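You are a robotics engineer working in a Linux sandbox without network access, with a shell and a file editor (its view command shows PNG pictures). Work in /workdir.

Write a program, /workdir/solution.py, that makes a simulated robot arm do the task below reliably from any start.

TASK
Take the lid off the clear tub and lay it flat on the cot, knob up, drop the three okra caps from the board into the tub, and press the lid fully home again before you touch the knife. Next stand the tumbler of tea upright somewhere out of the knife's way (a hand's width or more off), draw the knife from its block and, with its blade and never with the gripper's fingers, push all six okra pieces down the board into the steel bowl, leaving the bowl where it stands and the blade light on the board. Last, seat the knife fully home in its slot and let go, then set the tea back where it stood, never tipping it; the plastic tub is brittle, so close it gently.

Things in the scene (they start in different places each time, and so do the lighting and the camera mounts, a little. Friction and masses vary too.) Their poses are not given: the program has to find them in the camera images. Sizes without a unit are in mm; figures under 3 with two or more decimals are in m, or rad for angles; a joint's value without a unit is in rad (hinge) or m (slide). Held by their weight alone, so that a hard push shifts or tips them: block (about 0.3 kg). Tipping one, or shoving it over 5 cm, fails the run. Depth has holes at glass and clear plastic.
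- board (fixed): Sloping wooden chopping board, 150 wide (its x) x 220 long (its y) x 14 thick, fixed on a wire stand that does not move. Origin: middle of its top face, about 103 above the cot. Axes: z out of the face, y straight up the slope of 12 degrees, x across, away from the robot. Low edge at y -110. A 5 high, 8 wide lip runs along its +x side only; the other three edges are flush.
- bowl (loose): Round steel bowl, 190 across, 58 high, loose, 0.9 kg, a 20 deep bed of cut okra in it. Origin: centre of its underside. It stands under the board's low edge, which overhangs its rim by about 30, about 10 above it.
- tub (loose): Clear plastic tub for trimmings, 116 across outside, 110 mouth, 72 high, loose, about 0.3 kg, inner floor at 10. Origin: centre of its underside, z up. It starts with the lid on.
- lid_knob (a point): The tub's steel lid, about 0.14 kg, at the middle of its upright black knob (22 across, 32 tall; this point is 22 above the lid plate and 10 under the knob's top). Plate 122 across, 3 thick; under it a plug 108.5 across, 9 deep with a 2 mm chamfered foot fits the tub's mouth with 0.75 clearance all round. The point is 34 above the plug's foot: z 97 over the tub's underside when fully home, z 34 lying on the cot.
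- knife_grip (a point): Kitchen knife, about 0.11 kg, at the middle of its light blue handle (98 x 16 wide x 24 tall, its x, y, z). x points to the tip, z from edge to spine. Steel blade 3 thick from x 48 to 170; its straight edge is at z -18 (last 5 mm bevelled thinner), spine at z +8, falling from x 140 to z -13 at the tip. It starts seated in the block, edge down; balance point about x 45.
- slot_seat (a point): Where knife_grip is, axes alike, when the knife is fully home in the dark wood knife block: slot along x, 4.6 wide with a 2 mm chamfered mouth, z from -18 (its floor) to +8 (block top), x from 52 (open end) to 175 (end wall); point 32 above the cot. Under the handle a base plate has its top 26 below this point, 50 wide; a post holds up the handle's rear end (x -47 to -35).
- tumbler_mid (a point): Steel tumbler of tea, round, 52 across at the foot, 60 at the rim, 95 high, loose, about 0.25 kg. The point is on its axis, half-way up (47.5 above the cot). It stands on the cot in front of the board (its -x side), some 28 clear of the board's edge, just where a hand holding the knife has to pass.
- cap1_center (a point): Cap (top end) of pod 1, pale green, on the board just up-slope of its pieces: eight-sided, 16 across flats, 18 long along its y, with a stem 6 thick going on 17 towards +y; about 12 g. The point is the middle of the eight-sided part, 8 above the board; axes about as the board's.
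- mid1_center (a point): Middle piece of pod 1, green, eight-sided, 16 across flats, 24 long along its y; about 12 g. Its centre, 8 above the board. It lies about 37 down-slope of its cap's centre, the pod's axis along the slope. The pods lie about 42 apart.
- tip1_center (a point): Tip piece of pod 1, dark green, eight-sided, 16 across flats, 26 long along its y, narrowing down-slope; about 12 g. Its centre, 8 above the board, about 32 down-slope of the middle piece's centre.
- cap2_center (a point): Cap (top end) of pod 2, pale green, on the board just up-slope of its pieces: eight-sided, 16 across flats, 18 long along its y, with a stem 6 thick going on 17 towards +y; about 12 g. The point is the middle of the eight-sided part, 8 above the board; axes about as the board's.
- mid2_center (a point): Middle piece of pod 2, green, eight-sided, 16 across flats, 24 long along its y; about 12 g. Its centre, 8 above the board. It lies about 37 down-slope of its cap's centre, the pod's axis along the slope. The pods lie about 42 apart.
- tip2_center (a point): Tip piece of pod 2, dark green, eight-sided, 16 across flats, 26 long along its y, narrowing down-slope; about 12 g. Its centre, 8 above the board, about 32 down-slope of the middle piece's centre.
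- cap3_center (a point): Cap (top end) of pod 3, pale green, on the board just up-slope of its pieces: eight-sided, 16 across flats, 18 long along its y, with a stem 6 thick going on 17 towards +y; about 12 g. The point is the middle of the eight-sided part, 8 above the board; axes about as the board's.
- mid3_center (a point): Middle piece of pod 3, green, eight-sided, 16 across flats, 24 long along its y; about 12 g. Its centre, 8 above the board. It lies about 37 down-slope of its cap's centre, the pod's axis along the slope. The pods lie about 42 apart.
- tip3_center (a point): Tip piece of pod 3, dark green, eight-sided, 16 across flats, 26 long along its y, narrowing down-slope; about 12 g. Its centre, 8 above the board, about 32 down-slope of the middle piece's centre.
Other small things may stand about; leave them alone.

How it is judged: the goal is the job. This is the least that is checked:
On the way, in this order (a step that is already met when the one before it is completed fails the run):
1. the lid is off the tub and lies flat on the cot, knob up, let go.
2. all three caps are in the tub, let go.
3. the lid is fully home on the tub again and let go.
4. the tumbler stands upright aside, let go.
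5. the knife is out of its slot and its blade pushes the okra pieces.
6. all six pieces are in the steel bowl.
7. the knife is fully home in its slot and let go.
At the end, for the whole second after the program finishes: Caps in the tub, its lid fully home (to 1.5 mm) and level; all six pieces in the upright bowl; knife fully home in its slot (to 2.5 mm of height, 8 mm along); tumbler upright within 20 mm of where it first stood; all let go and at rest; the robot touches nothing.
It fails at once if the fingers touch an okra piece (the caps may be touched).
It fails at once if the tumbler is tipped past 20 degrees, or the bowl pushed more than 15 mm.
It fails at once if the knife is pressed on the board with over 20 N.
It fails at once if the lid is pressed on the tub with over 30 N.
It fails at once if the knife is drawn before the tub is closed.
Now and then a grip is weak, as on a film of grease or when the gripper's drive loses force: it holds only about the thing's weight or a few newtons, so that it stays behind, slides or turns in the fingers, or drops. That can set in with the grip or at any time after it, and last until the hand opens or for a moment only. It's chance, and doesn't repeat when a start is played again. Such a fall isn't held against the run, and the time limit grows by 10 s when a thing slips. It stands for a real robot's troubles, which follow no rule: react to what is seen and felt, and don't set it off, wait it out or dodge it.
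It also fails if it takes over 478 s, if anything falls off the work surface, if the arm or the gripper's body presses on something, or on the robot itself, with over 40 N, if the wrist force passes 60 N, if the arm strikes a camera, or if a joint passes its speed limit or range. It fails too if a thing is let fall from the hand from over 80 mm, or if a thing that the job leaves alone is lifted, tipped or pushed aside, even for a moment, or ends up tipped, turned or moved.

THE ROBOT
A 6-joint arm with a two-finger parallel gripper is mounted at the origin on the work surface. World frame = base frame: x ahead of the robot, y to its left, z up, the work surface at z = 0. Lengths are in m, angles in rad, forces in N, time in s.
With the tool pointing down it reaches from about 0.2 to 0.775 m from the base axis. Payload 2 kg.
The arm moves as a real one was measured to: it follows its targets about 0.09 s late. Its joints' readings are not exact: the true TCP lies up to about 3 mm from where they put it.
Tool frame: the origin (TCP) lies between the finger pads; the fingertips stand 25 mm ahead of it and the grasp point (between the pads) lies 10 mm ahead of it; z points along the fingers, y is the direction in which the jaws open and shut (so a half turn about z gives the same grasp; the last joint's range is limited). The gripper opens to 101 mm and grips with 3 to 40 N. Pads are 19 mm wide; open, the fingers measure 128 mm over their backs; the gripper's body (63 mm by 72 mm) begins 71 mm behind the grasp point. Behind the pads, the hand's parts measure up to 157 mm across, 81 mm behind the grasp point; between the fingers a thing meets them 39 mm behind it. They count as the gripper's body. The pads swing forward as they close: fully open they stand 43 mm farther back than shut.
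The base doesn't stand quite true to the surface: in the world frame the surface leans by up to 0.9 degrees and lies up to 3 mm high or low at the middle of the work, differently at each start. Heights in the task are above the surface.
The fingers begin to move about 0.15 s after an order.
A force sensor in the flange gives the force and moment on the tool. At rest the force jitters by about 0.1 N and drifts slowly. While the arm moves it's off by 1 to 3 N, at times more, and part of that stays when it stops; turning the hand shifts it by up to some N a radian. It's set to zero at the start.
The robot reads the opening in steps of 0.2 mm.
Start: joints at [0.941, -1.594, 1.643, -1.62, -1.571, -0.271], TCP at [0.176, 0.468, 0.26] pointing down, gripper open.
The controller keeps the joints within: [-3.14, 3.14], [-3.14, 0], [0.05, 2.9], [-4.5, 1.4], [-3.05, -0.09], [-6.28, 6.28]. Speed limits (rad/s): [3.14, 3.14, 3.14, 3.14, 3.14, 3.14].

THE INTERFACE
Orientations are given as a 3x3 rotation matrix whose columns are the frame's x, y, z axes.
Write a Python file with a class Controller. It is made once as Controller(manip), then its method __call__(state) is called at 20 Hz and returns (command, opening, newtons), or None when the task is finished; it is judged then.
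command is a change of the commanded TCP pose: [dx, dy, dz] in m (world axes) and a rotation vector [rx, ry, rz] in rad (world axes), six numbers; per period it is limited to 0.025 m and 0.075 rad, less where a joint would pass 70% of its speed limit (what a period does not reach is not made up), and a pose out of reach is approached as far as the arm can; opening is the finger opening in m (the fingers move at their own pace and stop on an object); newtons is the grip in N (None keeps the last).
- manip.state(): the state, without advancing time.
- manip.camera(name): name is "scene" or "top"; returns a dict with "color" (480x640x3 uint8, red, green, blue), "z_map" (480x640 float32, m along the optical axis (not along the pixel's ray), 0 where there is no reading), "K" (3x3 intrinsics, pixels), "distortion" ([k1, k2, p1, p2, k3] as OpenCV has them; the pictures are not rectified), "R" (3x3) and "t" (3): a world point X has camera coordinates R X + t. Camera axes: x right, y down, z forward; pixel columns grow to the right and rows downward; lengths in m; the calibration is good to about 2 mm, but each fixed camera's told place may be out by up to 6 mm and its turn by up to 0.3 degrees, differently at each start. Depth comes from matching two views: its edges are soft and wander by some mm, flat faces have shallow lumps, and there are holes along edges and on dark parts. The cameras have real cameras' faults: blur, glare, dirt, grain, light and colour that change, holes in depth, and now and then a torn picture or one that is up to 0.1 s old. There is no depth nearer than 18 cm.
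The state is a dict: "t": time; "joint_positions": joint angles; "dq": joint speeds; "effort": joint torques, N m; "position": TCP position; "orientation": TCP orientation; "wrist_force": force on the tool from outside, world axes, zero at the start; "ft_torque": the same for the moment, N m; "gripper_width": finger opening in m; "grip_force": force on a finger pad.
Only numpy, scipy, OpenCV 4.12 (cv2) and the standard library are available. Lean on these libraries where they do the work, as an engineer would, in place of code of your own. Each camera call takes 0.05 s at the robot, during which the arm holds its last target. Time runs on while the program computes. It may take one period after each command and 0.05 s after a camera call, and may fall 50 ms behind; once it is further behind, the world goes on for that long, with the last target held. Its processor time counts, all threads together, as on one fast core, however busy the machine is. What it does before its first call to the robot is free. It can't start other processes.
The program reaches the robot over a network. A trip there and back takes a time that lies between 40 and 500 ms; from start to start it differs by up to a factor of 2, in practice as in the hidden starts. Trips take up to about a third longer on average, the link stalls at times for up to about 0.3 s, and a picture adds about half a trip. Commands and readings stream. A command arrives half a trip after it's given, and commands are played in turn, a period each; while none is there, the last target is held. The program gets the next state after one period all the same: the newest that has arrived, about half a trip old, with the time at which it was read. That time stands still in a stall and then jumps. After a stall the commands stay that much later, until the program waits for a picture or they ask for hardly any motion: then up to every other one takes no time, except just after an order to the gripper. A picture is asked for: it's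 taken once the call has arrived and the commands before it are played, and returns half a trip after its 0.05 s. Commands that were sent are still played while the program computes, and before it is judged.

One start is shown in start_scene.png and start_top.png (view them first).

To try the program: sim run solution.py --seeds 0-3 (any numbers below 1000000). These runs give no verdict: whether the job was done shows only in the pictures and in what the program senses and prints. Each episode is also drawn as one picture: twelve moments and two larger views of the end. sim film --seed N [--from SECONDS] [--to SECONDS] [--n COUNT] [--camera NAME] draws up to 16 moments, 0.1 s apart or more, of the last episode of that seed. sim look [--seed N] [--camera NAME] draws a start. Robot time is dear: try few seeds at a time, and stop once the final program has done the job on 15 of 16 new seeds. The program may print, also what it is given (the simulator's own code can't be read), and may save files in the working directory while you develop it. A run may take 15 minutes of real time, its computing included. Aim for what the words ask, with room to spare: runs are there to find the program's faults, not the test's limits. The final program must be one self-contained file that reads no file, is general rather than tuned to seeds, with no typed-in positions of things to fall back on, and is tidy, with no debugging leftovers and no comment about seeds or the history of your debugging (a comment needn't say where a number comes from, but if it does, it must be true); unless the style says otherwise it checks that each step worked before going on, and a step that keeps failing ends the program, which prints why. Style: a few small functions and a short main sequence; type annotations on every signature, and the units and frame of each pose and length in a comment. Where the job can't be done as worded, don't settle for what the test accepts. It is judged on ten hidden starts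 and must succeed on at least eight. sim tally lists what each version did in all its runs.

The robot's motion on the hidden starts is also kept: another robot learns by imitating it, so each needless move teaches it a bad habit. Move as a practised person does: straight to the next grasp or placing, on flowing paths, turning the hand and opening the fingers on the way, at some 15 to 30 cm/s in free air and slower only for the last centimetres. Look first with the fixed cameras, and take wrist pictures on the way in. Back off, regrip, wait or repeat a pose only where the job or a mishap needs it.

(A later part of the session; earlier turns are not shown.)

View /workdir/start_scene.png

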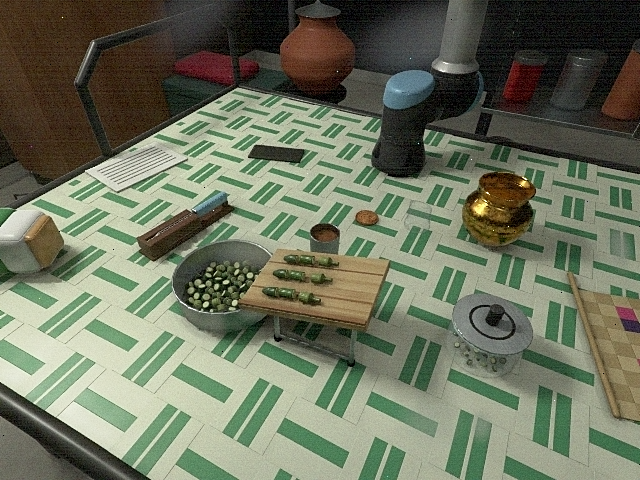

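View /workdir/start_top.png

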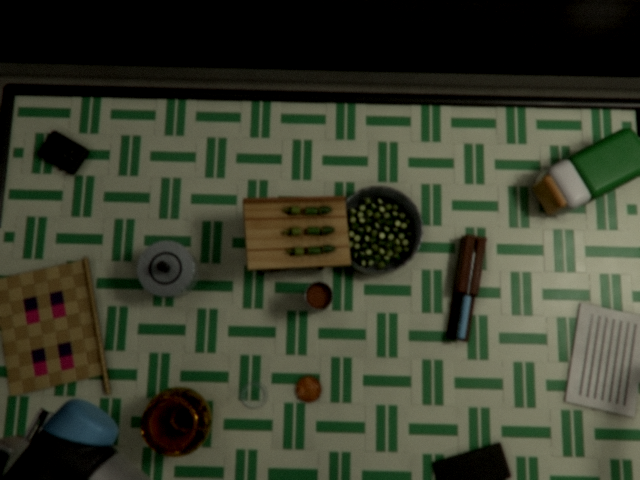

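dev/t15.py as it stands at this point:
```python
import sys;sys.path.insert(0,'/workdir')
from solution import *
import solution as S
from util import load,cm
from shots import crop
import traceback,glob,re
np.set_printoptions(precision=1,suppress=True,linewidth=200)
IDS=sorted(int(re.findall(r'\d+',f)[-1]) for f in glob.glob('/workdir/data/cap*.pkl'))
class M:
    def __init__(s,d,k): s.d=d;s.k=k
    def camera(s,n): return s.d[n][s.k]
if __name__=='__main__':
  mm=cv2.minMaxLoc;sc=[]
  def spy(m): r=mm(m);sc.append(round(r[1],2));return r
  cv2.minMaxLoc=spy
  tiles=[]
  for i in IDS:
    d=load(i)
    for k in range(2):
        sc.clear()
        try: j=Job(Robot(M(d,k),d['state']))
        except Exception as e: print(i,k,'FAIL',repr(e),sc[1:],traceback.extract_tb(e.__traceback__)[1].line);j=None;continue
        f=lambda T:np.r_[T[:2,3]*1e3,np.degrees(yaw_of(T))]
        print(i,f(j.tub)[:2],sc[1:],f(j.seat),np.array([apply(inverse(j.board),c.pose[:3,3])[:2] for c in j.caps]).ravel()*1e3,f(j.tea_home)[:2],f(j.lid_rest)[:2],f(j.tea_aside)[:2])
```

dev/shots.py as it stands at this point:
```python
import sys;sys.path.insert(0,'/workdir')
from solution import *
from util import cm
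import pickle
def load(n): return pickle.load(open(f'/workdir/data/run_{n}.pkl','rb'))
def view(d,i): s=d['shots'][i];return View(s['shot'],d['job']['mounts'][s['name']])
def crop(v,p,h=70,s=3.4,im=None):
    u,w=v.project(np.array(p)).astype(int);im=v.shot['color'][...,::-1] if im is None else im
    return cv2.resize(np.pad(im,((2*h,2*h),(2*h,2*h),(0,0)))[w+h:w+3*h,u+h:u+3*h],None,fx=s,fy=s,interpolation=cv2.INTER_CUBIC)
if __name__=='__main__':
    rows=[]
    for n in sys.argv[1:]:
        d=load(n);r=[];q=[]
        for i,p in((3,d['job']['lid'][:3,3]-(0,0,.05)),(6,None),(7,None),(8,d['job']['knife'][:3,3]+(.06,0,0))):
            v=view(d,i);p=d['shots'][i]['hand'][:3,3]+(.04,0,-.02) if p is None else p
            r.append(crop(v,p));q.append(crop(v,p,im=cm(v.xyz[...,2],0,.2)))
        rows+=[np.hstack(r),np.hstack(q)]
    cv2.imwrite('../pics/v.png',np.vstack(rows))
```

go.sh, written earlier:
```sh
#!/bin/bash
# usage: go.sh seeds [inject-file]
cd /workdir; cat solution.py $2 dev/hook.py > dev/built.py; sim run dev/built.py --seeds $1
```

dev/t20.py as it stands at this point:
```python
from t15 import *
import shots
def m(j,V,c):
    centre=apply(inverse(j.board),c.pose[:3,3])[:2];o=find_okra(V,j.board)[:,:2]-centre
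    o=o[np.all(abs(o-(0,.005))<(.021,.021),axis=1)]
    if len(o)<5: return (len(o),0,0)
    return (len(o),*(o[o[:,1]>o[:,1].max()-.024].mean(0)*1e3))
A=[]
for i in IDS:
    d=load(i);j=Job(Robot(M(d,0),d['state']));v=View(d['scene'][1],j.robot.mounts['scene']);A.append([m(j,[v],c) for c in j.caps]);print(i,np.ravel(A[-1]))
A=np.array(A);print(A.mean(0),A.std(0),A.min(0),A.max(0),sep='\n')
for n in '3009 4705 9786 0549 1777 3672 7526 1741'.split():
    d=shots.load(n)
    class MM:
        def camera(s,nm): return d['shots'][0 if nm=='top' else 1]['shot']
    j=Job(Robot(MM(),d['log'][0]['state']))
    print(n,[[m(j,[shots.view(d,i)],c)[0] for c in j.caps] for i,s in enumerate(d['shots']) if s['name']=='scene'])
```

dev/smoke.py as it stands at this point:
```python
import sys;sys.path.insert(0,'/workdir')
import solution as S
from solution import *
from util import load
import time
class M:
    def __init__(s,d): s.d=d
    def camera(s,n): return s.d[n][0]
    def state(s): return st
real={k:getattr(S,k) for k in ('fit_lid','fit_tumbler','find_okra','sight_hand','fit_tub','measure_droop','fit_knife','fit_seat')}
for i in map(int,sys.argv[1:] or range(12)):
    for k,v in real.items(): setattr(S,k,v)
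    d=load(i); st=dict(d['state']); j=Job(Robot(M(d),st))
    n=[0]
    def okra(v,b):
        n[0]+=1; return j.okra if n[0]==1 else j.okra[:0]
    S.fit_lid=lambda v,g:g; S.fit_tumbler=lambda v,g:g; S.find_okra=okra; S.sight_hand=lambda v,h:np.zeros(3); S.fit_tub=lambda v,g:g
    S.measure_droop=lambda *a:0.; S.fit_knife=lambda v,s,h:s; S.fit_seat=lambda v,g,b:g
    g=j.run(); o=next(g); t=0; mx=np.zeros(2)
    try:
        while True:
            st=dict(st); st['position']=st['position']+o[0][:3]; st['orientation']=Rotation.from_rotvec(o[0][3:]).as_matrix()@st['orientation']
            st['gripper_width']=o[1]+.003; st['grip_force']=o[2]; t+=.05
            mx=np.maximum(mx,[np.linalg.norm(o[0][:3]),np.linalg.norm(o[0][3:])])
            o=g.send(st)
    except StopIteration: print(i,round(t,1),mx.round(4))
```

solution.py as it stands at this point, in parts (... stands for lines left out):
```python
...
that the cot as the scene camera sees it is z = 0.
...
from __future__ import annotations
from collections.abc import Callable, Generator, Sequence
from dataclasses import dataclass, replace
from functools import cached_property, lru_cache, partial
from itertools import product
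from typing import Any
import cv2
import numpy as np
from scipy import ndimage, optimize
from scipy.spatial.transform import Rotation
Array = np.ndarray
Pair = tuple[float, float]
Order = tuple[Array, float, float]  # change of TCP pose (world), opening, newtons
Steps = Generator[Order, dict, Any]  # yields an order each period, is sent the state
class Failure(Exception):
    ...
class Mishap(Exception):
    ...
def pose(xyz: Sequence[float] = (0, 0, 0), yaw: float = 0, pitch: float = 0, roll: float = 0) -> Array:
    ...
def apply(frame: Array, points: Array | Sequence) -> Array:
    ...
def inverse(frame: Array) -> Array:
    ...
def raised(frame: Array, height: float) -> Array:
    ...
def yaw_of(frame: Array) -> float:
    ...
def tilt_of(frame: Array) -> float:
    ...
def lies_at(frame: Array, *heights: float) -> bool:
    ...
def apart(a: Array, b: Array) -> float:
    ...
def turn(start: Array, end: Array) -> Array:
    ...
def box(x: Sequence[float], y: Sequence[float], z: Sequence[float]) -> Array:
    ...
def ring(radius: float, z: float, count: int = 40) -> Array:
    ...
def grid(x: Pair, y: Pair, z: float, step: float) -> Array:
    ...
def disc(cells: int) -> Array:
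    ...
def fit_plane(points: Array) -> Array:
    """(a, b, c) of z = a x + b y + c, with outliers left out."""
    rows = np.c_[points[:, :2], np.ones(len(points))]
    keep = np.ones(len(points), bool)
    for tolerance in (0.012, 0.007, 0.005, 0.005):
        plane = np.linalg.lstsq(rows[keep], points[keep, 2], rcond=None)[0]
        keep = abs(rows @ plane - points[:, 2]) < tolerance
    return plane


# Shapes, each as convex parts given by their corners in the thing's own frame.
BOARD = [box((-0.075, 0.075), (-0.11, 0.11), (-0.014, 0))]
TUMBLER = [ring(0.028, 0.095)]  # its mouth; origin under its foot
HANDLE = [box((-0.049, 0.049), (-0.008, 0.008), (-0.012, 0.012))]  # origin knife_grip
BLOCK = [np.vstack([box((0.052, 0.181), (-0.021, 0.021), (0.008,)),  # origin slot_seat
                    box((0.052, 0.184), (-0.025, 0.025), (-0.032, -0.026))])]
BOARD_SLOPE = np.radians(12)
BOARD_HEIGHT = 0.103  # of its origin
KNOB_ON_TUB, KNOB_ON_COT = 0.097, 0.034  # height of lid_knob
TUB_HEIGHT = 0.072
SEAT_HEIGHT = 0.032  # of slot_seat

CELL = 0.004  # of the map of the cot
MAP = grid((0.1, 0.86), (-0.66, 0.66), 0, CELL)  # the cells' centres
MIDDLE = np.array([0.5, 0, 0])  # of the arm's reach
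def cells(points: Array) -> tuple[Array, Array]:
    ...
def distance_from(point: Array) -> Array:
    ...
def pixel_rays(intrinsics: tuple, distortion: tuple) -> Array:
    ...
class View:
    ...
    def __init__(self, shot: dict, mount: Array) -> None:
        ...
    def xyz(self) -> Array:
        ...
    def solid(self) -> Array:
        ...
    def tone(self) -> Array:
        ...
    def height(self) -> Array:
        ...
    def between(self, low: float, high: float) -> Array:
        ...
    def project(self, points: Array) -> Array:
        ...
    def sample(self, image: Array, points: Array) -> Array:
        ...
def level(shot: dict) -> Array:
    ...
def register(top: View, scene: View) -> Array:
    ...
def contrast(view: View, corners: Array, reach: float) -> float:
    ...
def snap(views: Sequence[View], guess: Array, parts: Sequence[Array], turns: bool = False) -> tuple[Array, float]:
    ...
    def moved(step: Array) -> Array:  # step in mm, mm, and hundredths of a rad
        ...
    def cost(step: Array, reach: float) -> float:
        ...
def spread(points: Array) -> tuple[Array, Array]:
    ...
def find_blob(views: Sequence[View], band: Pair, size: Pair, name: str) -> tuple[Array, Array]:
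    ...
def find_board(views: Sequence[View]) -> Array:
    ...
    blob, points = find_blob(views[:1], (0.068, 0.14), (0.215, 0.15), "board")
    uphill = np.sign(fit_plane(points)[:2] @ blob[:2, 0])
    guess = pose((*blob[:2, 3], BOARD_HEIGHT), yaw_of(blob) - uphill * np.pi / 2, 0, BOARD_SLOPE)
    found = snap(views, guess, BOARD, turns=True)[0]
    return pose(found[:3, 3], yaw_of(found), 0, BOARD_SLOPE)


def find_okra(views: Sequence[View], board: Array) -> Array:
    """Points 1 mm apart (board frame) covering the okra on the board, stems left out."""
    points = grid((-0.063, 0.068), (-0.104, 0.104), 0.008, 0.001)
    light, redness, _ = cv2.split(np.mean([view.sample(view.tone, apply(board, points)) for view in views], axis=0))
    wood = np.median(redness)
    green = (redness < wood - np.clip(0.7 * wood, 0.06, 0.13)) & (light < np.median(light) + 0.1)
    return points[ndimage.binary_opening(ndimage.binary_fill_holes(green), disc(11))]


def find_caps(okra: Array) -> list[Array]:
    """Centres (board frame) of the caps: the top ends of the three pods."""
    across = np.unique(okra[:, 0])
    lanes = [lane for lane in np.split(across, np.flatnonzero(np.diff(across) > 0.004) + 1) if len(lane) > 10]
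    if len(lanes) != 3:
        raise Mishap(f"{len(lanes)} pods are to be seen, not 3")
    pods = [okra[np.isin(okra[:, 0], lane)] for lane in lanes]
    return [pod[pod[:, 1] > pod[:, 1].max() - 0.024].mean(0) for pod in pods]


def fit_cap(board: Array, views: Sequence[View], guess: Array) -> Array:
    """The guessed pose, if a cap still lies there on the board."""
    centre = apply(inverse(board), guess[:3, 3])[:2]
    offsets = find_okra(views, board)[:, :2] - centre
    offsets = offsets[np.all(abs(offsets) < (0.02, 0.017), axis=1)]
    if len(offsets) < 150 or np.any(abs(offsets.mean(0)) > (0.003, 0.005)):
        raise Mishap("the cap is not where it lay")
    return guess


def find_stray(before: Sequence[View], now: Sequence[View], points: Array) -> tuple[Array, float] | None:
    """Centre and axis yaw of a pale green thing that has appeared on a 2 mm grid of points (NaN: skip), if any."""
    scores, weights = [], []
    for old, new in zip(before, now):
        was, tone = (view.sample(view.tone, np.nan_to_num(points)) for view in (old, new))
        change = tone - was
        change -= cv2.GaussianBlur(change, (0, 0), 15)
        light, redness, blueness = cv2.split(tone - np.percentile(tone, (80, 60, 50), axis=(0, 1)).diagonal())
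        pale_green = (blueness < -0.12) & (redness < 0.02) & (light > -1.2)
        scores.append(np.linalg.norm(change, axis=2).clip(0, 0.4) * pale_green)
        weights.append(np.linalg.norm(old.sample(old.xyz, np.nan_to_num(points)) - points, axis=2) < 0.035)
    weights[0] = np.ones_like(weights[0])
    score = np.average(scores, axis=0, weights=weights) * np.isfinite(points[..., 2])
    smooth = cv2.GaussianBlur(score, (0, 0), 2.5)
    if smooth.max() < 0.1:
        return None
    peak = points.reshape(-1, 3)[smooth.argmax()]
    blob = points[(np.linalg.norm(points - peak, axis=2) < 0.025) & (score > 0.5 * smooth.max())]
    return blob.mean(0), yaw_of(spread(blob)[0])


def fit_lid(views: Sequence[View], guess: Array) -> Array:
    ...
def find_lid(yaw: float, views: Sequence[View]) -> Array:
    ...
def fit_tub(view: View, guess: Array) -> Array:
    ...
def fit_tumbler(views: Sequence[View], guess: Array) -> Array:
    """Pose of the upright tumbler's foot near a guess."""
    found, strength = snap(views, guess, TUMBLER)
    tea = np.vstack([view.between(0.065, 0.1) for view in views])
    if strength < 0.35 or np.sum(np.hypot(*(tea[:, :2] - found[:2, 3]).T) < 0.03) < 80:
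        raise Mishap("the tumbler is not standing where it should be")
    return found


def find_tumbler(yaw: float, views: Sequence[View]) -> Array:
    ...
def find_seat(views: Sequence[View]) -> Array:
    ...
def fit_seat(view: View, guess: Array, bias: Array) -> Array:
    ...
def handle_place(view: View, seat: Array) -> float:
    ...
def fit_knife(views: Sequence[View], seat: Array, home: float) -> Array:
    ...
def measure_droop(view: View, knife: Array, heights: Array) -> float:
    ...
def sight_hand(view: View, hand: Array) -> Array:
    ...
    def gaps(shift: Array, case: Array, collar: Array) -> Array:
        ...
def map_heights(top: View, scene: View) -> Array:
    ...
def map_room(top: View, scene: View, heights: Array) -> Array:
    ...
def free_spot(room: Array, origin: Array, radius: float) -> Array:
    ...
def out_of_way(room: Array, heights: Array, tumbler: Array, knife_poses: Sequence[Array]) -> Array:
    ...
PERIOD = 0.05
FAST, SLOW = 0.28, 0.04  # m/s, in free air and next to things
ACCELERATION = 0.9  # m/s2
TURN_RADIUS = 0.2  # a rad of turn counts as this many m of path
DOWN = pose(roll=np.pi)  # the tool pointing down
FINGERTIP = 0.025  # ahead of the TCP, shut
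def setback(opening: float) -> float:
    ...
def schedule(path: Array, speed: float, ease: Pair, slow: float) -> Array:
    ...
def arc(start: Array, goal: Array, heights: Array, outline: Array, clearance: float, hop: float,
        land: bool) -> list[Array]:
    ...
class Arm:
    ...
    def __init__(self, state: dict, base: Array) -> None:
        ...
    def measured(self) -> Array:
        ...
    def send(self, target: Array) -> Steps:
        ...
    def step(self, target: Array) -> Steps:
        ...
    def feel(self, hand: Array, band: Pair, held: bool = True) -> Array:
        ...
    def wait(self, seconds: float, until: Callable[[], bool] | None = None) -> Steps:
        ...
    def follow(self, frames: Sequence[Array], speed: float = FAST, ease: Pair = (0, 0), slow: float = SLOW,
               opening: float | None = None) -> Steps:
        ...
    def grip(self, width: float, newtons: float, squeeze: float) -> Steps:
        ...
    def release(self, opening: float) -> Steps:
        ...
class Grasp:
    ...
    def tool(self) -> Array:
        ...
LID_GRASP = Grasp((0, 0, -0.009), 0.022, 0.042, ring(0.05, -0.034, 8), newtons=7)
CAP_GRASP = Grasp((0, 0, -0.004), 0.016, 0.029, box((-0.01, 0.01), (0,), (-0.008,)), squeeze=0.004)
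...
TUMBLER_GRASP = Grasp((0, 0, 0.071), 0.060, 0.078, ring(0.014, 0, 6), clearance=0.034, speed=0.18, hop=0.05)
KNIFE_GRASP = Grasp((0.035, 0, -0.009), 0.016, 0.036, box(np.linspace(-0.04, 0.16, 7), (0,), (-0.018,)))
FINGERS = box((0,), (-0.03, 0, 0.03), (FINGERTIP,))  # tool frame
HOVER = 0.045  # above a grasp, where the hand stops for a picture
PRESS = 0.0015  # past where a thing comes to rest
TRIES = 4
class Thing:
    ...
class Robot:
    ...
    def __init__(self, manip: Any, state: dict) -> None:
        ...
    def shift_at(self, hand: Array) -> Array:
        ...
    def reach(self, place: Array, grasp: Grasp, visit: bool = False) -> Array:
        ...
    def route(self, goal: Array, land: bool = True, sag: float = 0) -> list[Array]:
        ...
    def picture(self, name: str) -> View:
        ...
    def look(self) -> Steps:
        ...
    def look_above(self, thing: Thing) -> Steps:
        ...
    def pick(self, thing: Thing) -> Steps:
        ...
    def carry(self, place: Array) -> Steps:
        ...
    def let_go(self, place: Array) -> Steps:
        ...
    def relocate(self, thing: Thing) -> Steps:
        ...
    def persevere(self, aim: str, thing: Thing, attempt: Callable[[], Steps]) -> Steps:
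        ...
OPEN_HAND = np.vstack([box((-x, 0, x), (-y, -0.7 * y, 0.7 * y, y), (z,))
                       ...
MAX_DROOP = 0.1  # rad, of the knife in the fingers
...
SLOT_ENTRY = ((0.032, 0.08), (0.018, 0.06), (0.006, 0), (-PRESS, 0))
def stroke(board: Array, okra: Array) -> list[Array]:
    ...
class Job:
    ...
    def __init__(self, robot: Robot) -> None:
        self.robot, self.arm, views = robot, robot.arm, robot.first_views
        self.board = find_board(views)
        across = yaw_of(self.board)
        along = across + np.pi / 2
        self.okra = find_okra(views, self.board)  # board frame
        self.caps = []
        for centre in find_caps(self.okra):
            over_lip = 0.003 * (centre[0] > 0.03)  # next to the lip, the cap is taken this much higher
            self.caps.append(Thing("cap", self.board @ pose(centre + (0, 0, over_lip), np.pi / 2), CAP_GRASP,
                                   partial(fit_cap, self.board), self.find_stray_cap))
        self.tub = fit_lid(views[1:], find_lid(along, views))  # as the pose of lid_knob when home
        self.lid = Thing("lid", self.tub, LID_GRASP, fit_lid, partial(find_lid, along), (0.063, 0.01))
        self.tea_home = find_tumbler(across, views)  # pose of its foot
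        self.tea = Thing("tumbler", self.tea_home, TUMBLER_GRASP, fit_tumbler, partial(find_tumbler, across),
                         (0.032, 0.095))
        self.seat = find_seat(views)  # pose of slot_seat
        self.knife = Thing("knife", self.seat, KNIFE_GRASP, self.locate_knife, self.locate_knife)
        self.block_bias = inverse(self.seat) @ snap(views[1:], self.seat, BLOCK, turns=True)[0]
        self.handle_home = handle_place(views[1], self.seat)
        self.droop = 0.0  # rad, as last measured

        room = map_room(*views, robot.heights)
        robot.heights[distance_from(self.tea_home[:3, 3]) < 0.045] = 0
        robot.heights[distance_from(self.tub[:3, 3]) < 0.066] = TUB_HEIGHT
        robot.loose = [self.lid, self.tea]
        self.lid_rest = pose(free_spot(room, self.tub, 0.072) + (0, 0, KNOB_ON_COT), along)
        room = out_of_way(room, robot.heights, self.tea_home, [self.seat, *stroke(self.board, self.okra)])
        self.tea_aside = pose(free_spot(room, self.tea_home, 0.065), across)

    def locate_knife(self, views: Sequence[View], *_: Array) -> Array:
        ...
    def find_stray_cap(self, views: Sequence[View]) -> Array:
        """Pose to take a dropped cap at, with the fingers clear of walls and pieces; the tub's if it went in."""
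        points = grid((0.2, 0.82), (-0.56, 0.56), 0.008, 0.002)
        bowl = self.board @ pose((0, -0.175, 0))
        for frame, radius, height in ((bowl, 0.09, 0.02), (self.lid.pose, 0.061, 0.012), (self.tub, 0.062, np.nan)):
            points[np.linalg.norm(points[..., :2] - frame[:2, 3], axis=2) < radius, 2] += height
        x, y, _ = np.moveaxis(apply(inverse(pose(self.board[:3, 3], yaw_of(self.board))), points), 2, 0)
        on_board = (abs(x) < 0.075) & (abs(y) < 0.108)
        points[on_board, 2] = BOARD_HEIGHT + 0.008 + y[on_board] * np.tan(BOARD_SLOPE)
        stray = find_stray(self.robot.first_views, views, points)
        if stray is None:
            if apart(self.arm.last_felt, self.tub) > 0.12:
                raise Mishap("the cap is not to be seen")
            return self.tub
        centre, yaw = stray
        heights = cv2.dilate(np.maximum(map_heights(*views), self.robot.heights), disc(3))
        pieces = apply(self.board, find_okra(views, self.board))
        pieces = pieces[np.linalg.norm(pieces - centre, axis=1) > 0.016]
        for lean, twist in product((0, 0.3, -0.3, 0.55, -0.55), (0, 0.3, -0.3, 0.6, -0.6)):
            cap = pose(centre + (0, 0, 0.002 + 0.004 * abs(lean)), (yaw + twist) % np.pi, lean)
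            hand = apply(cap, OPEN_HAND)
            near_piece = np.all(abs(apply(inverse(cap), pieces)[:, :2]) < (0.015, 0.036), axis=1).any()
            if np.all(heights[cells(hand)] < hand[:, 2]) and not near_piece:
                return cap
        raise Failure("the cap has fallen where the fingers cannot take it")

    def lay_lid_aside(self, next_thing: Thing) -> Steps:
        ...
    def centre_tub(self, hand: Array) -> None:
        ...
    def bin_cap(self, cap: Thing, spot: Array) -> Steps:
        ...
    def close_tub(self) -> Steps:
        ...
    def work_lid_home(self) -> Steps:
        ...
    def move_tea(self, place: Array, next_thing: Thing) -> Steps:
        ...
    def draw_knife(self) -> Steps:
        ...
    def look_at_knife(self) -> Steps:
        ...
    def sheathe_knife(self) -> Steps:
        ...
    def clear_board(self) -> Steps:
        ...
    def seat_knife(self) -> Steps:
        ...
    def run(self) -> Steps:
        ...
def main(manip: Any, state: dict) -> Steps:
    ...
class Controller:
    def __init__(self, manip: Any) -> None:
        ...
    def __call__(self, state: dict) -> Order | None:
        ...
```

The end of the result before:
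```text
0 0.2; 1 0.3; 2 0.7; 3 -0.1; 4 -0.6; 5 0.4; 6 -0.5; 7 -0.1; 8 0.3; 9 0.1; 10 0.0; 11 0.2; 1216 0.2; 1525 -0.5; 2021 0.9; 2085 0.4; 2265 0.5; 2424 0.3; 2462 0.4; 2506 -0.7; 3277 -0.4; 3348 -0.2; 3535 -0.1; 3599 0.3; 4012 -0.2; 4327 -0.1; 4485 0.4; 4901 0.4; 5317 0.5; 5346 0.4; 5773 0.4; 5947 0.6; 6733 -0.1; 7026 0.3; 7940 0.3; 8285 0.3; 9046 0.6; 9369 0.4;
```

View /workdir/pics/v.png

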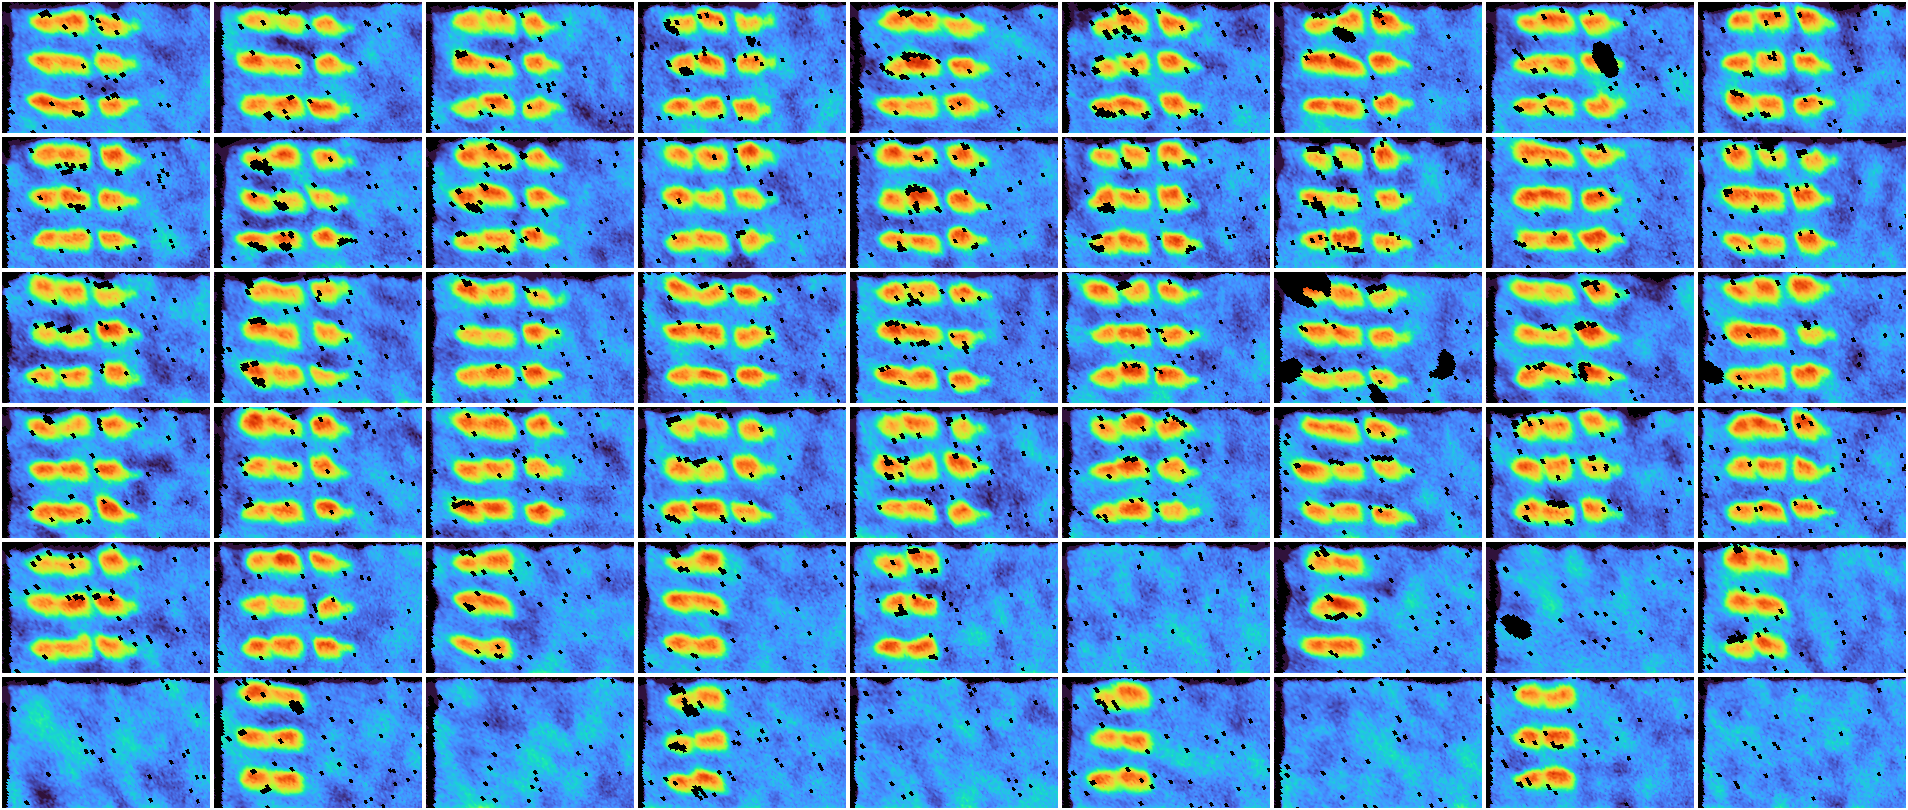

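```bash
cd /workdir; cp solution.py dev/v_prev.py; python3 - <<'EOF'
s=open('solution.py').read()
a=s.index("def find_okra(");b=s.index("def find_caps(")
s=s[:a]+'''def find_okra(views: Sequence[View], board: Array) -> Array:
    """Points 1 mm apart (board frame) covering what is green on the board or stands proud of it, stems left out."""
    points = grid((-0.063, 0.068), (-0.104, 0.104), 0.008, 0.001)
    light, redness, _ = cv2.split(np.mean([view.sample(view.tone, apply(board, points)) for view in views], axis=0))
    wood = np.median(redness)
    green = (redness < wood - np.clip(0.7 * wood, 0.06, 0.13)) & (light < np.median(light) + 0.1)
    relief = apply(inverse(board), views[-1].sample(views[-1].xyz, apply(board, points)))[..., 2]
    proud = ndimage.binary_closing((relief > 0.008) & (relief < 0.025), iterations=2)
    return points[ndimage.binary_opening(ndimage.binary_fill_holes(green | proud), disc(11))]


'''+s[b:]
a=s.index("def fit_cap(");b=s.index("def find_stray(")
s=s[:a]+'''def fit_cap(board: Array, first: Array, views: Sequence[View], _: Array) -> Array:
    """Pose to take a cap at, if it still lies about where it first lay on the board; never near its pod's pieces."""
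    offsets = (find_okra(views, board) - apply(inverse(board), first[:3, 3]))[:, :2]
    offsets = offsets[np.all(abs(offsets - (0, 0.005)) < 0.021, axis=1)]
    if len(offsets) < 120:
        raise Mishap("the cap is not where it lay")
    x, y = offsets[offsets[:, 1] > offsets[:, 1].max() - 0.024].mean(0)
    return pose(board[:3, :3] @ (x, max(y - 0.002, -0.005), 0)) @ first


'''+s[b:]
a=s.index("            self.caps.append(Thing(");b=s.index("        self.tub = fit_lid(views[1:]")
s=s[:a]+'''            first = self.board @ pose(centre + (0, 0, over_lip), np.pi / 2)
            self.caps.append(Thing("cap", first, CAP_GRASP, partial(fit_cap, self.board, first), self.find_stray_cap))
'''+s[b:]
open('solution.py','w').write(s)
EOF
cd dev; cat > t23.py <<'EOF'
from t15 import *
import shots,v_prev
D=[];F=[]
for i in IDS:
    d=load(i)
    for k in (0,1):
        j=Job(Robot(M(d,k),d['state']));V=j.robot.first_views;v=View(d['scene'][1-k],j.robot.mounts['scene'])
        a=np.array(find_caps(find_okra(V,j.board)))-v_prev.find_caps(v_prev.find_okra(V,j.board));D.append(a[:,:2]*1e3)
        F.append([(inverse(j.board)@(c.fit([v],c.pose)-c.pose))[:2,3]*1e3 for c in j.caps])
        if abs(D[-1]).max()>2.5 or abs(np.array(F[-1])).max()>4: print(i,k,D[-1].ravel(),np.ravel(F[-1]))
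for A in (D,F): A=np.reshape(A,(-1,2));print(A.mean(0),A.std(0),A.min(0),A.max(0))
def ok(c,v):
    try: c.fit([v],c.pose);return 1
    except Mishap: return 0
for n in '3009 4705 9786 0549 1777 3672 7526 1741'.split():
    d=shots.load(n)
    class MM:
        def camera(s,nm): return d['shots'][0 if nm=='top' else 1]['shot']
    j=Job(Robot(MM(),d['log'][0]['state']));V=[shots.view(d,i) for i,s in enumerate(d['shots']) if s['name']=='scene']
    print(n,[(len(find_okra([v],j.board)),sum(ok(c,v) for c in j.caps)) for v in V])
EOF
python3 t23.py
```

```text
1216 1 [-3.5  1.  -0.8  0.1 -0.4  0.3] [ 2.3 -0.7 -0.9  0.1 -0.6  0.2]
1525 0 [ 0.1  0.  -0.2 -0.2 -0.5 -0.3] [1.9 6.8 1.6 5.2 1.3 3.4]
1525 1 [-0.3 -0.2 -0.4 -0.2 -0.6 -0.3] [1.6 3.7 1.7 4.4 0.8 1.7]
2506 0 [ 1.1  0.8 -1.7 -0.2 -0.2 -0.4] [-2.1 -0.9  2.7  4.8 -0.3  3.3]
4485 0 [-2.5  2.3  0.   0.  -2.   1.6] [ 1.1 -2.3 -0.2  0.4 -0.8  1.5]
5317 0 [-2.2  1.7 -2.3  0.2 -1.9  3.2] [-0.2  0.6  2.   2.2  1.1 -1.4]
5317 1 [-3.3 -0.6 -1.8 -0.5 -1.4  0.5] [1.8 2.6 0.8 2.1 0.8 3.4]
5346 0 [-1.9 -0.6 -1.4  0.3 -1.5  0.4] [1.3 2.2 3.4 3.  2.4 5.3]
5773 0 [-1.6  1.2 -1.4  2.2 -1.   2.6] [ 1.3 -3.1  0.8 -4.4  0.6 -2.3]
7026 0 [-0.1 -0.1  0.1  0.2 -0.9  3.3] [ 0.   2.2 -0.4  0.4  0.6 -2.2]
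8285 1 [-3.5 -1.1 -0.6 -0.4 -0.  -0. ] [3.3 2.6 0.6 1.4 0.7 1.4]
[-0.7  0. ] [0.8 0.7] [-3.5 -2. ] [2.  3.3]
[0.3 0.1] [0.9 1.9] [-2.1 -4.4] [3.4 6.8]
3009 [(4879, 3), (4734, 3), (4716, 3), (3388, 0), (3389, 0), (3319, 0), (3161, 0), (3301, 0), (3255, 0), (3270, 0), (3416, 0), (3301, 0)]
4705 [(4751, 3), (4761, 3), (4794, 3), (4689, 3), (4231, 2), (4146, 2), (3302, 0), (3243, 0), (3314, 0), (3159, 0), (3194, 0), (3213, 0), (3170, 0), (0, 0), (0, 0), (0, 0)]
9786 [(4796, 3), (4808, 3), (5112, 3), (3102, 0), (3116, 0), (2111, 0), (0, 0), (0, 0), (0, 0)]
0549 [(5271, 3), (5401, 3), (5347, 3), (3629, 0), (3616, 0), (3350, 0), (0, 0), (0, 0), (0, 0)]
1777 [(4688, 3), (4633, 3), (4892, 3), (3264, 0), (3283, 0), (2233, 0), (0, 0), (0, 0), (0, 0)]
3672 [(4980, 3), (4966, 3), (4806, 3), (3297, 0), (3276, 0), (2648, 0), (0, 0), (0, 0), (0, 0)]
7526 [(4512, 3), (4462, 3), (4482, 3), (3094, 0), (3079, 0), (2390, 0), (0, 0), (0, 0), (0, 0)]
1741 [(4618, 3), (4528, 3), (4587, 3), (3194, 0), (3158, 0), (3225, 0), (0, 0), (0, 0), (0, 0)]
```

```bash
cd /workdir; python3 - <<'EOF'
s=open('solution.py').read()
def rep(a,b):
    global s
    assert s.count(a)==1,(s.count(a),a); s=s.replace(a,b)
a=s.index("def find_okra(");b=s.index("    across = np.unique(okra")
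s=s[:a]+'''def greenness(views: Sequence[View], board: Array) -> Array:
    """How much greener than the wood each point of OVER_BOARD is; 0 where it gleams."""
    light, redness, _ = cv2.split(np.mean([view.sample(view.tone, apply(board, OVER_BOARD)) for view in views], axis=0))
    return (np.median(redness) - redness) * (light < np.median(light) + 0.1)


def lumps(mask: Array) -> Array:
    """The points of OVER_BOARD in a mask, less specks and stems."""
    return OVER_BOARD[ndimage.binary_opening(ndimage.binary_fill_holes(mask), disc(11))]


def find_okra(views: Sequence[View], board: Array) -> Array:
    """Points (board frame) covering whatever on the board is green or stands proud of it."""
    relief = apply(inverse(board), views[-1].sample(views[-1].xyz, apply(board, OVER_BOARD)))[..., 2]
    proud = ndimage.binary_closing((relief > 0.008) & (relief < 0.025), iterations=2)
    return lumps(proud | (greenness(views, board) > 0.1))


def find_caps(views: Sequence[View], board: Array) -> list[Array]:
    """Centres (board frame) of the caps: the top ends of the three pods. Colour gives truer edges than depth."""
    green = greenness(views, board)
    okra = lumps(green > 0.36 * np.percentile(green, 96))
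'''+s[b:]
rep('''BOARD_SLOPE = np''','''OVER_BOARD = grid((-0.063, 0.068), (-0.104, 0.104), 0.008, 0.001)  # board frame, at the height of the pods' axes
BOARD_SLOPE = np''')
rep("        self.okra = find_okra(views, self.board)  # board frame\n","")
rep("find_caps(self.okra)","find_caps(views, self.board)")
rep("        room = out_of_way(room, robot.heights, self.tea_home, [self.seat, *stroke(self.board, self.okra)])\n",
"        sweep = stroke(self.board, find_okra(views, self.board))\n        room = out_of_way(room, robot.heights, self.tea_home, [self.seat, *sweep])\n")
open('solution.py','w').write(s)
EOF
cd dev; sed -i 's/np.array(find_caps(find_okra(V,j.board)))/np.array(find_caps(V,j.board))/' t23.py; python3 t23.py; python3 - <<'EOF'
from t15 import *
for sel,name in ((slice(0,1),'top'),(slice(1,2),'scene')):
    D=[]
    for i in IDS:
        d=load(i);j=Job(Robot(M(d,0),d['state']));V=j.robot.first_views
        try: D.append((np.array(find_caps(V[sel],j.board))-find_caps(V,j.board))[:,:2]*1e3)
        except Mishap as e: print(name,i,e);continue
        if abs(D[-1]).max()>5: print(name,i,D[-1].ravel())
    A=np.reshape(D,(-1,2));print(name,A.mean(0),A.std(0),A.min(0),A.max(0))
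EOF
```

```text
0 1 [ 0.2  2.3  0.3  4.1 -0.3  2.4] [-0.2 -2.2 -0.3 -2.  -0.2 -1.9]
10 1 [ 0.   2.2  0.2  2.3 -0.   3. ] [ 0.3 -2.9 -0.2 -2.8  0.1 -3.7]
3348 0 [ 0.   1.4 -0.1  1.6 -0.2  0.7] [-0.3 -4.6  0.1 -2.2 -0.6 -3.1]
3348 1 [-0.   1.5 -0.1  1.5  0.   1.1] [-0.2 -4.2  0.4 -3.  -0.  -2.6]
4012 0 [-0.5  1.  -0.4  1.2 -0.4  1.3] [ 2.5 -2.8  0.8 -4.9  2.8 -5. ]
4012 1 [-0.8  0.4 -0.7  1.  -0.1  1. ] [ 3.  -1.4  1.5 -5.   1.4 -4. ]
4485 1 [-0.1 -0.1  0.  -0.6 -0.2 -0.1] [-0.7  3.3  0.1  2.8  0.5  4.3]
5346 0 [0.2 2.  0.2 2.  0.3 4. ] [-2.3 -4.5  0.5 -2.  -0.5 -0.1]
5346 1 [0.1 2.2 0.5 2.1 0.2 3.2] [-2.3 -4.7 -0.2 -2.1 -0.7 -1.3]
5947 0 [-0.1  0.7 -0.3  1.1 -0.1  1.2] [-1.  -2.7 -1.4 -3.  -1.7 -4.1]
6733 0 [0.2 1.6 0.4 2.5 0.4 2.6] [-0.   1.2 -0.6 -0.4  0.3 -0.3]
[-0.   0.7] [0.2 0.9] [-0.8 -1.4] [0.6 4.1]
[-0.4 -0.5] [0.8 1.7] [-2.7 -5. ] [3.  4.3]
3009 [(5270, 3), (4985, 3), (4975, 3), (3657, 0), (3597, 0), (3600, 0), (3462, 0), (3556, 0), (3531, 0), (3514, 0), (3646, 0), (3633, 0)]
4705 [(4607, 3), (4577, 3), (4603, 3), (4470, 3), (4080, 2), (4029, 2), (3270, 0), (3226, 0), (3272, 0), (3078, 0), (3128, 0), (3184, 0), (3106, 0), (0, 0), (0, 0), (0, 0)]
9786 [(5204, 3), (5228, 3), (5270, 3), (3396, 0), (3592, 0), (2427, 0), (0, 0), (0, 0), (0, 0)]
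0549 [(5652, 3), (5688, 3), (5693, 3), (4035, 0), (4080, 0), (3744, 0), (0, 0), (0, 0), (0, 0)]
1777 [(4784, 3), (4620, 3), (4797, 3), (3366, 0), (3433, 0), (2335, 0), (0, 0), (0, 0), (0, 0)]
3672 [(5093, 3), (5116, 3), (4947, 3), (3425, 0), (3428, 0), (2893, 0), (0, 0), (0, 0), (0, 0)]
7526 [(5197, 3), (4927, 3), (5173, 3), (3549, 0), (3504, 0), (2798, 0), (0, 0), (0, 0), (0, 0)]
1741 [(5186, 3), (5127, 3), (5157, 3), (3527, 0), (3638, 0), (3761, 0), (0, 0), (0, 0), (0, 0)]
top [ 0.2 -0.9] [0.4 0.8] [-0.8 -3.3] [1.6 1.7]
scene 2506 [-1.   3.2  1.   6.7 -0.2  5.1]
scene 4012 [-6.5 20.2  0.3  2.5  1.  -0.6]
scene [-0.3  1.5] [0.9 2.3] [-6.5 -1.6] [ 2.  20.2]
```

```bash
cd /workdir; python3 - <<'EOF'
s=open('solution.py').read()
def rep(a,b):
    global s
    assert s.count(a)==1,(s.count(a),a); s=s.replace(a,b)
rep("max(y - 0.002, -0.005)","max(y, -0.005)")
rep("axis=1) > 0.016]","axis=1) > 0.02]")
open('solution.py','w').write(s)
EOF
cd dev; cat > t24.py <<'EOF'
from t15 import *
import shots
def st(V,g):
    f,s=snap(V,g,TUMBLER);r=np.hypot(*(np.vstack([v.between(.065,.1) for v in V])[:,:2]-f[:2,3]).T)
    return f,s,np.sum(r<.035),np.sum((r>=.035)&(r<.048))
rng=np.random.default_rng(0);G=[];B=[];own=[]
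for i in IDS:
    d=load(i);j=Job(Robot(M(d,0),d['state']));v=View(d['scene'][1],j.robot.mounts['scene'])
    for V in ([v],j.robot.first_views):
        f,s,a,b=st(V,j.tea_home);G.append((s*100,a,100*b/a,apart(f,j.tea_home)*1e3))
    for k in range(6):
        an=rng.uniform(0,6.3);f,s,a,b=st([v],pose(np.r_[np.cos(an),np.sin(an),0]*rng.uniform(.004,.04))@j.tea_home)
        if apart(f,j.tea_home)>.004: B.append((s*100,a,100*b/max(a,1),apart(f,j.tea_home)*1e3))
    P=apply(j.board,find_okra(j.robot.first_views,j.board))
    for c in j.caps:
        q=apply(inverse(c.pose),P);q=q[np.linalg.norm(q,axis=1)>.02];own.append(np.all(abs(q[:,:2])<(.015,.025),axis=1).sum())
G,B=np.array(G),np.array(B);print(G.min(0),G.max(0),np.sort(G[:,2])[-8:]);print(len(B),np.percentile(B,[0,50,100],axis=0));print(B[(B[:,2]<20)&(B[:,1]>80)]);print(max(own))
d=shots.load('4705');print([np.round(st([shots.view(d,len(d['shots'])+k)],d['job'][g])[1:],2) for k,g in((-1,'tea_home'),(-2,'tea_aside'),(-7,'tea_aside'))])
EOF
python3 t24.py
```

```text
[ 24.1 523.    0.    0. ] [  79.  1205.     2.8    2.4] [1.2 1.3 1.5 1.5 1.7 1.8 2.  2.8]
101 [[  6.1  44.   24.6  17.5]
 [ 28.7 257.   66.8  34.6]
 [ 41.  491.  297.7  55.8]]
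[]
19
[array([  0.7, 627. ,   1. ]), array([  0.7, 470. ,   2. ]), array([  0.8, 482. ,   2. ])]
```

```bash
cd /workdir; python3 - <<'EOF'
s=open('solution.py').read()
def rep(a,b):
    global s
    assert s.count(a)==1,(s.count(a),a); s=s.replace(a,b)
a=s.index("    found, strength = snap(views, guess, TUMBLER)");b=s.index('        raise Mishap("the tumbler is not standing')
s=s[:a]+'''    found = snap(views, guess, TUMBLER)[0]
    radii = np.hypot(*(np.vstack([view.between(0.065, 0.1) for view in views])[:, :2] - found[:2, 3]).T)
    within, around = np.histogram(radii, (0, 0.035, 0.048))[0]
    if within < 80 or around > 0.1 * within:
'''+s[b:]
rep("(0.015, 0.036), axis=1).any()","(0.015, 0.036), axis=1).sum() > 30")
open('solution.py','w').write(s)
print([(i+1,len(l)) for i,l in enumerate(s.split('\n')) if len(l)>120])
EOF
cd dev; python3 t15.py | grep -c FAIL; python3 - <<'EOF'
from t15 import *
bad=0
for i in IDS:
    d=load(i)
    for k in (0,1):
        j=Job(Robot(M(d,k),d['state']));v=View(d['scene'][1-k],j.robot.mounts['scene']);tp=View(d['top'][1-k],j.robot.mounts['top'])
        try:
            assert lies_at(fit_lid([v],j.tub),KNOB_ON_TUB); assert apart(fit_tumbler([v],j.tea_home),j.tea_home)<.004
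            s=j.seat;assert j.locate_knife([v]) is s;[c.fit([v],c.pose) for c in j.caps];j.lid.find([tp,v]);j.tea.find([tp,v]);assert j.knife.find([tp,v]) is s
            j.arm.last_felt=j.tub; assert j.find_stray_cap([tp,v]) is j.tub
            assert abs(handle_place(v,s)-j.handle_home)<.002
        except Exception as e: bad+=1;print(i,k,repr(e),traceback.extract_tb(e.__traceback__)[0].lineno)
print('bad',bad)
EOF
sed -i 's/n\[0\]+=1; return j.okra if n\[0\]==1 else j.okra\[:0\]/n[0]+=1; o=real["find_okra"](j.robot.first_views,b); return o if n[0]==1 else o[:0]/' smoke.py; python3 smoke.py 0 4012
```

```text
[]
0
4 0 Failure('the cap has fallen where the fingers cannot take it') 10
7 0 Failure('the cap has fallen where the fingers cannot take it') 10
7 1 Failure('the cap has fallen where the fingers cannot take it') 10
8 0 Failure('the cap has fallen where the fingers cannot take it') 10
8 1 AssertionError() 10
1525 0 AssertionError() 10
1525 1 AssertionError() 10
2506 0 AssertionError() 10
2506 1 Failure('the cap has fallen where the fingers cannot take it') 10
3277 0 Failure('the cap has fallen where the fingers cannot take it') 10
3535 0 AssertionError() 10
3535 1 AssertionError() 10
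4012 0 AssertionError() 10
4012 1 AssertionError() 10
4485 0 Failure('the cap has fallen where the fingers cannot take it') 10
4485 1 Failure('the cap has fallen where the fingers cannot take it') 10
4901 0 AssertionError() 10
6733 0 AssertionError() 10
6733 1 AssertionError() 10
7940 0 AssertionError() 10
7940 1 AssertionError() 10
bad 21
Done: every step was checked.
0 51.3 [0.014  0.0501]
Done: every step was checked.
4012 51.4 [0.014  0.0508]
```

```bash
cd /workdir/dev; cat > t25.py <<'EOF'
from t15 import *
import shots
rec=[]
G=cv2.GaussianBlur
def spy(im,k,s,*a):
    r=G(im,k,s,*a)
    if s==2.5: rec.append(r)
    return r
cv2.GaussianBlur=spy
fs=S.find_stray;got=[]
def spy2(b,n,p): r=fs(b,n,p);got.append((r,p));return r
S.find_stray=spy2
tiles=[]
def run(j,V,tag):
    j.arm.last_felt=j.tub
    try: j.find_stray_cap(V)
    except Exception: pass
    r,p=got[-1]
    if r is None: return rec[-1].max()
    c=r[0];print(tag,'%.2f'%rec[-1].max(),c*1e3)
    f=lambda v:crop(v,c,25,2.4,np.clip(v.shot['color'][...,::-1]*(120/v.shot['color'].mean()),0,255).astype(np.uint8))
    tiles.append(np.vstack([f(v) for v in (j.robot.first_views[0],V[0],j.robot.first_views[1],V[1])]))
    return rec[-1].max()
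d=shots.load('4705')
class MM:
    def camera(s,nm): return d['shots'][0 if nm=='top' else 1]['shot']
j=Job(Robot(MM(),d['log'][0]['state']));j.lid.pose=j.lid_rest=d['job']['lid_rest']
for i,s in enumerate(d['shots']):
    if i and s['name']=='top': run(j,[shots.view(d,i),shots.view(d,i+1)],'real')
for i in IDS:
    d=load(i);k=0
    j=Job(Robot(M(d,k),d['state']));run(j,[View(d[n][1-k],j.robot.mounts[n]) for n in('top','scene')],i)
cv2.imwrite('../pics/v.png',np.hstack(tiles))
EOF
python3 t25.py
```

View /workdir/pics/v.png

```text
real 0.34 [631.3 -45.9  28. ]
real 0.18 [ 597.  -186.9    8. ]
4 0.13 [540.4 -73.3  28. ]
7 0.16 [566.4 -88.3  28. ]
8 0.15 [598.8 -45.3  28. ]
1525 0.22 [ 587.1 -161.2   28. ]
2506 0.30 [ 552.6 -144.2   28. ]
3277 0.12 [600.8 -72.7  28. ]
3535 0.15 [ 672.4 -147.8   28. ]
4012 0.16 [576.2 -84.5  28. ]
4485 0.18 [722.8 367.2   8. ]
4901 0.15 [561.3 -59.7  28. ]
6733 0.26 [ 651.1 -105.8   28. ]
7940 0.10 [203.  117.2   8. ]
```

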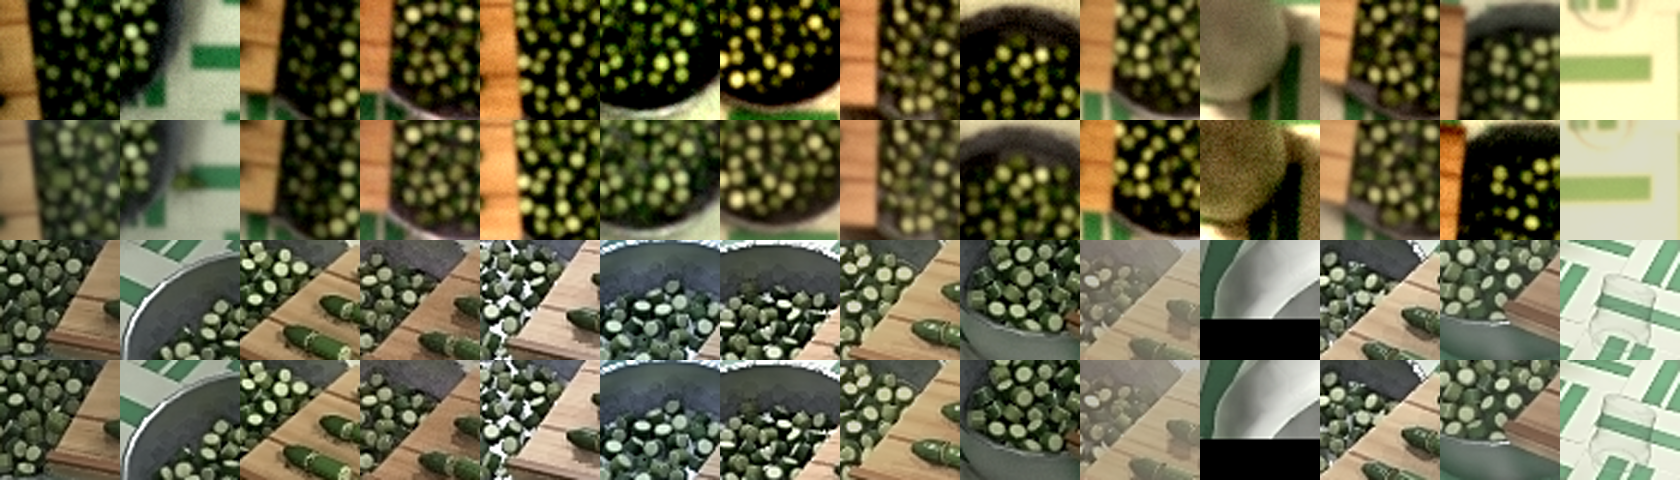

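```bash
cd /workdir; python3 - <<'EOF'
s=open('solution.py').read()
def rep(a,b):
    global s
    assert s.count(a)==1,(s.count(a),a); s=s.replace(a,b)
rep('''        scores.append(np.linalg.norm(change, axis=2).clip(0, 0.4) * pale_green)
        weights.append(np.linalg.norm(old.sample(old.xyz, np.nan_to_num(points)) - points, axis=2) < 0.035)
''','''        lay, lies = (view.sample(view.xyz, np.nan_to_num(points)) for view in (old, new))
        rise = cv2.blur(np.nan_to_num(lies - lay)[..., 2].clip(-0.02, 0.02), (7, 7))
        scores.append(np.linalg.norm(change, axis=2).clip(0, 0.4) * pale_green * (rise / 0.005).clip(0, 1))
        weights.append(np.linalg.norm(lay - points, axis=2) < 0.035)
''')
open('solution.py','w').write(s)
EOF
cd dev; sed -i 's/^cv2.imwrite.*//; s/    d=load(i);k=0/  for k in (0,1):\n    d=load(i)/; s/;run(j,\[View(d\[n\]/;mx.append(run(j,[View(d[n]/; s/for n in(.top.,.scene.)\],i)/&)/; s/^tiles=\[\]/tiles=[];mx=[]/' t25.py; echo 'print(np.sort(mx)[-10:]*100)' >> t25.py; python3 t25.py
```

```text
real 0.31 [633.2 -45.5  28. ]
real 0.13 [ 595.9 -190.1    8. ]
2506 0.11 [ 636.4 -162.4   28. ]
4485 0.14 [714.9 360.6   8. ]
[ 6.5  6.6  7.1  7.5  7.9  8.   9.5  9.7 10.8 14.2]
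```

```bash
cd /workdir; python3 - <<'EOF'
s=open('solution.py').read()
a='''        stray = find_stray(self.robot.first_views, views, points)
'''
assert s.count(a)==1
s=s.replace(a,'''        points[np.linalg.norm(points[..., :2] - self.arm.last_felt[:2, 3], axis=2) > 0.22, 2] = np.nan
'''+a)
open('solution.py','w').write(s)
EOF
cat dev/inj.py > dev/injD.py; echo "PLAN = {('bin_cap',1):(0,14), ('bin_cap',2):(.05,3), ('bin_cap',4):(.13,3), ('bin_cap',6):(0,14), ('move_tea',2):(.10,4)}" >> dev/injD.py; (cd dev; python3 smoke.py 4012) && dev/go.sh 203 dev/injD.py
```

```text
Done: every step was checked.
4012 51.4 [0.014  0.0508]
seed 203: ran (43.44 s, 0.92 s of it while the program computed)
  peaks (forces smoothed over 0.04 s; joint_speed as a share of its limit): {'wrist_N': 15.07, 'joint_speed': 0.33}
  printed:
    inject bin_cap 12.5 [0.579 0.054 0.131]
    Trying to drop a cap into the tub: it slipped from the fingers
    inject bin_cap 18.8 [0.567 0.105 0.188]
    Trying to drop a cap into the tub: it slipped from the fingers
    inject bin_cap 35.2 [0.563 0.182 0.179]
    Trying to drop a cap into the tub: it slipped from the fingers
    Stopped: the cap has fallen where the fingers cannot take it
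    run_1012
seed 203 drawn, picture: /workdir/pics/film_102_203.png
1 run
```

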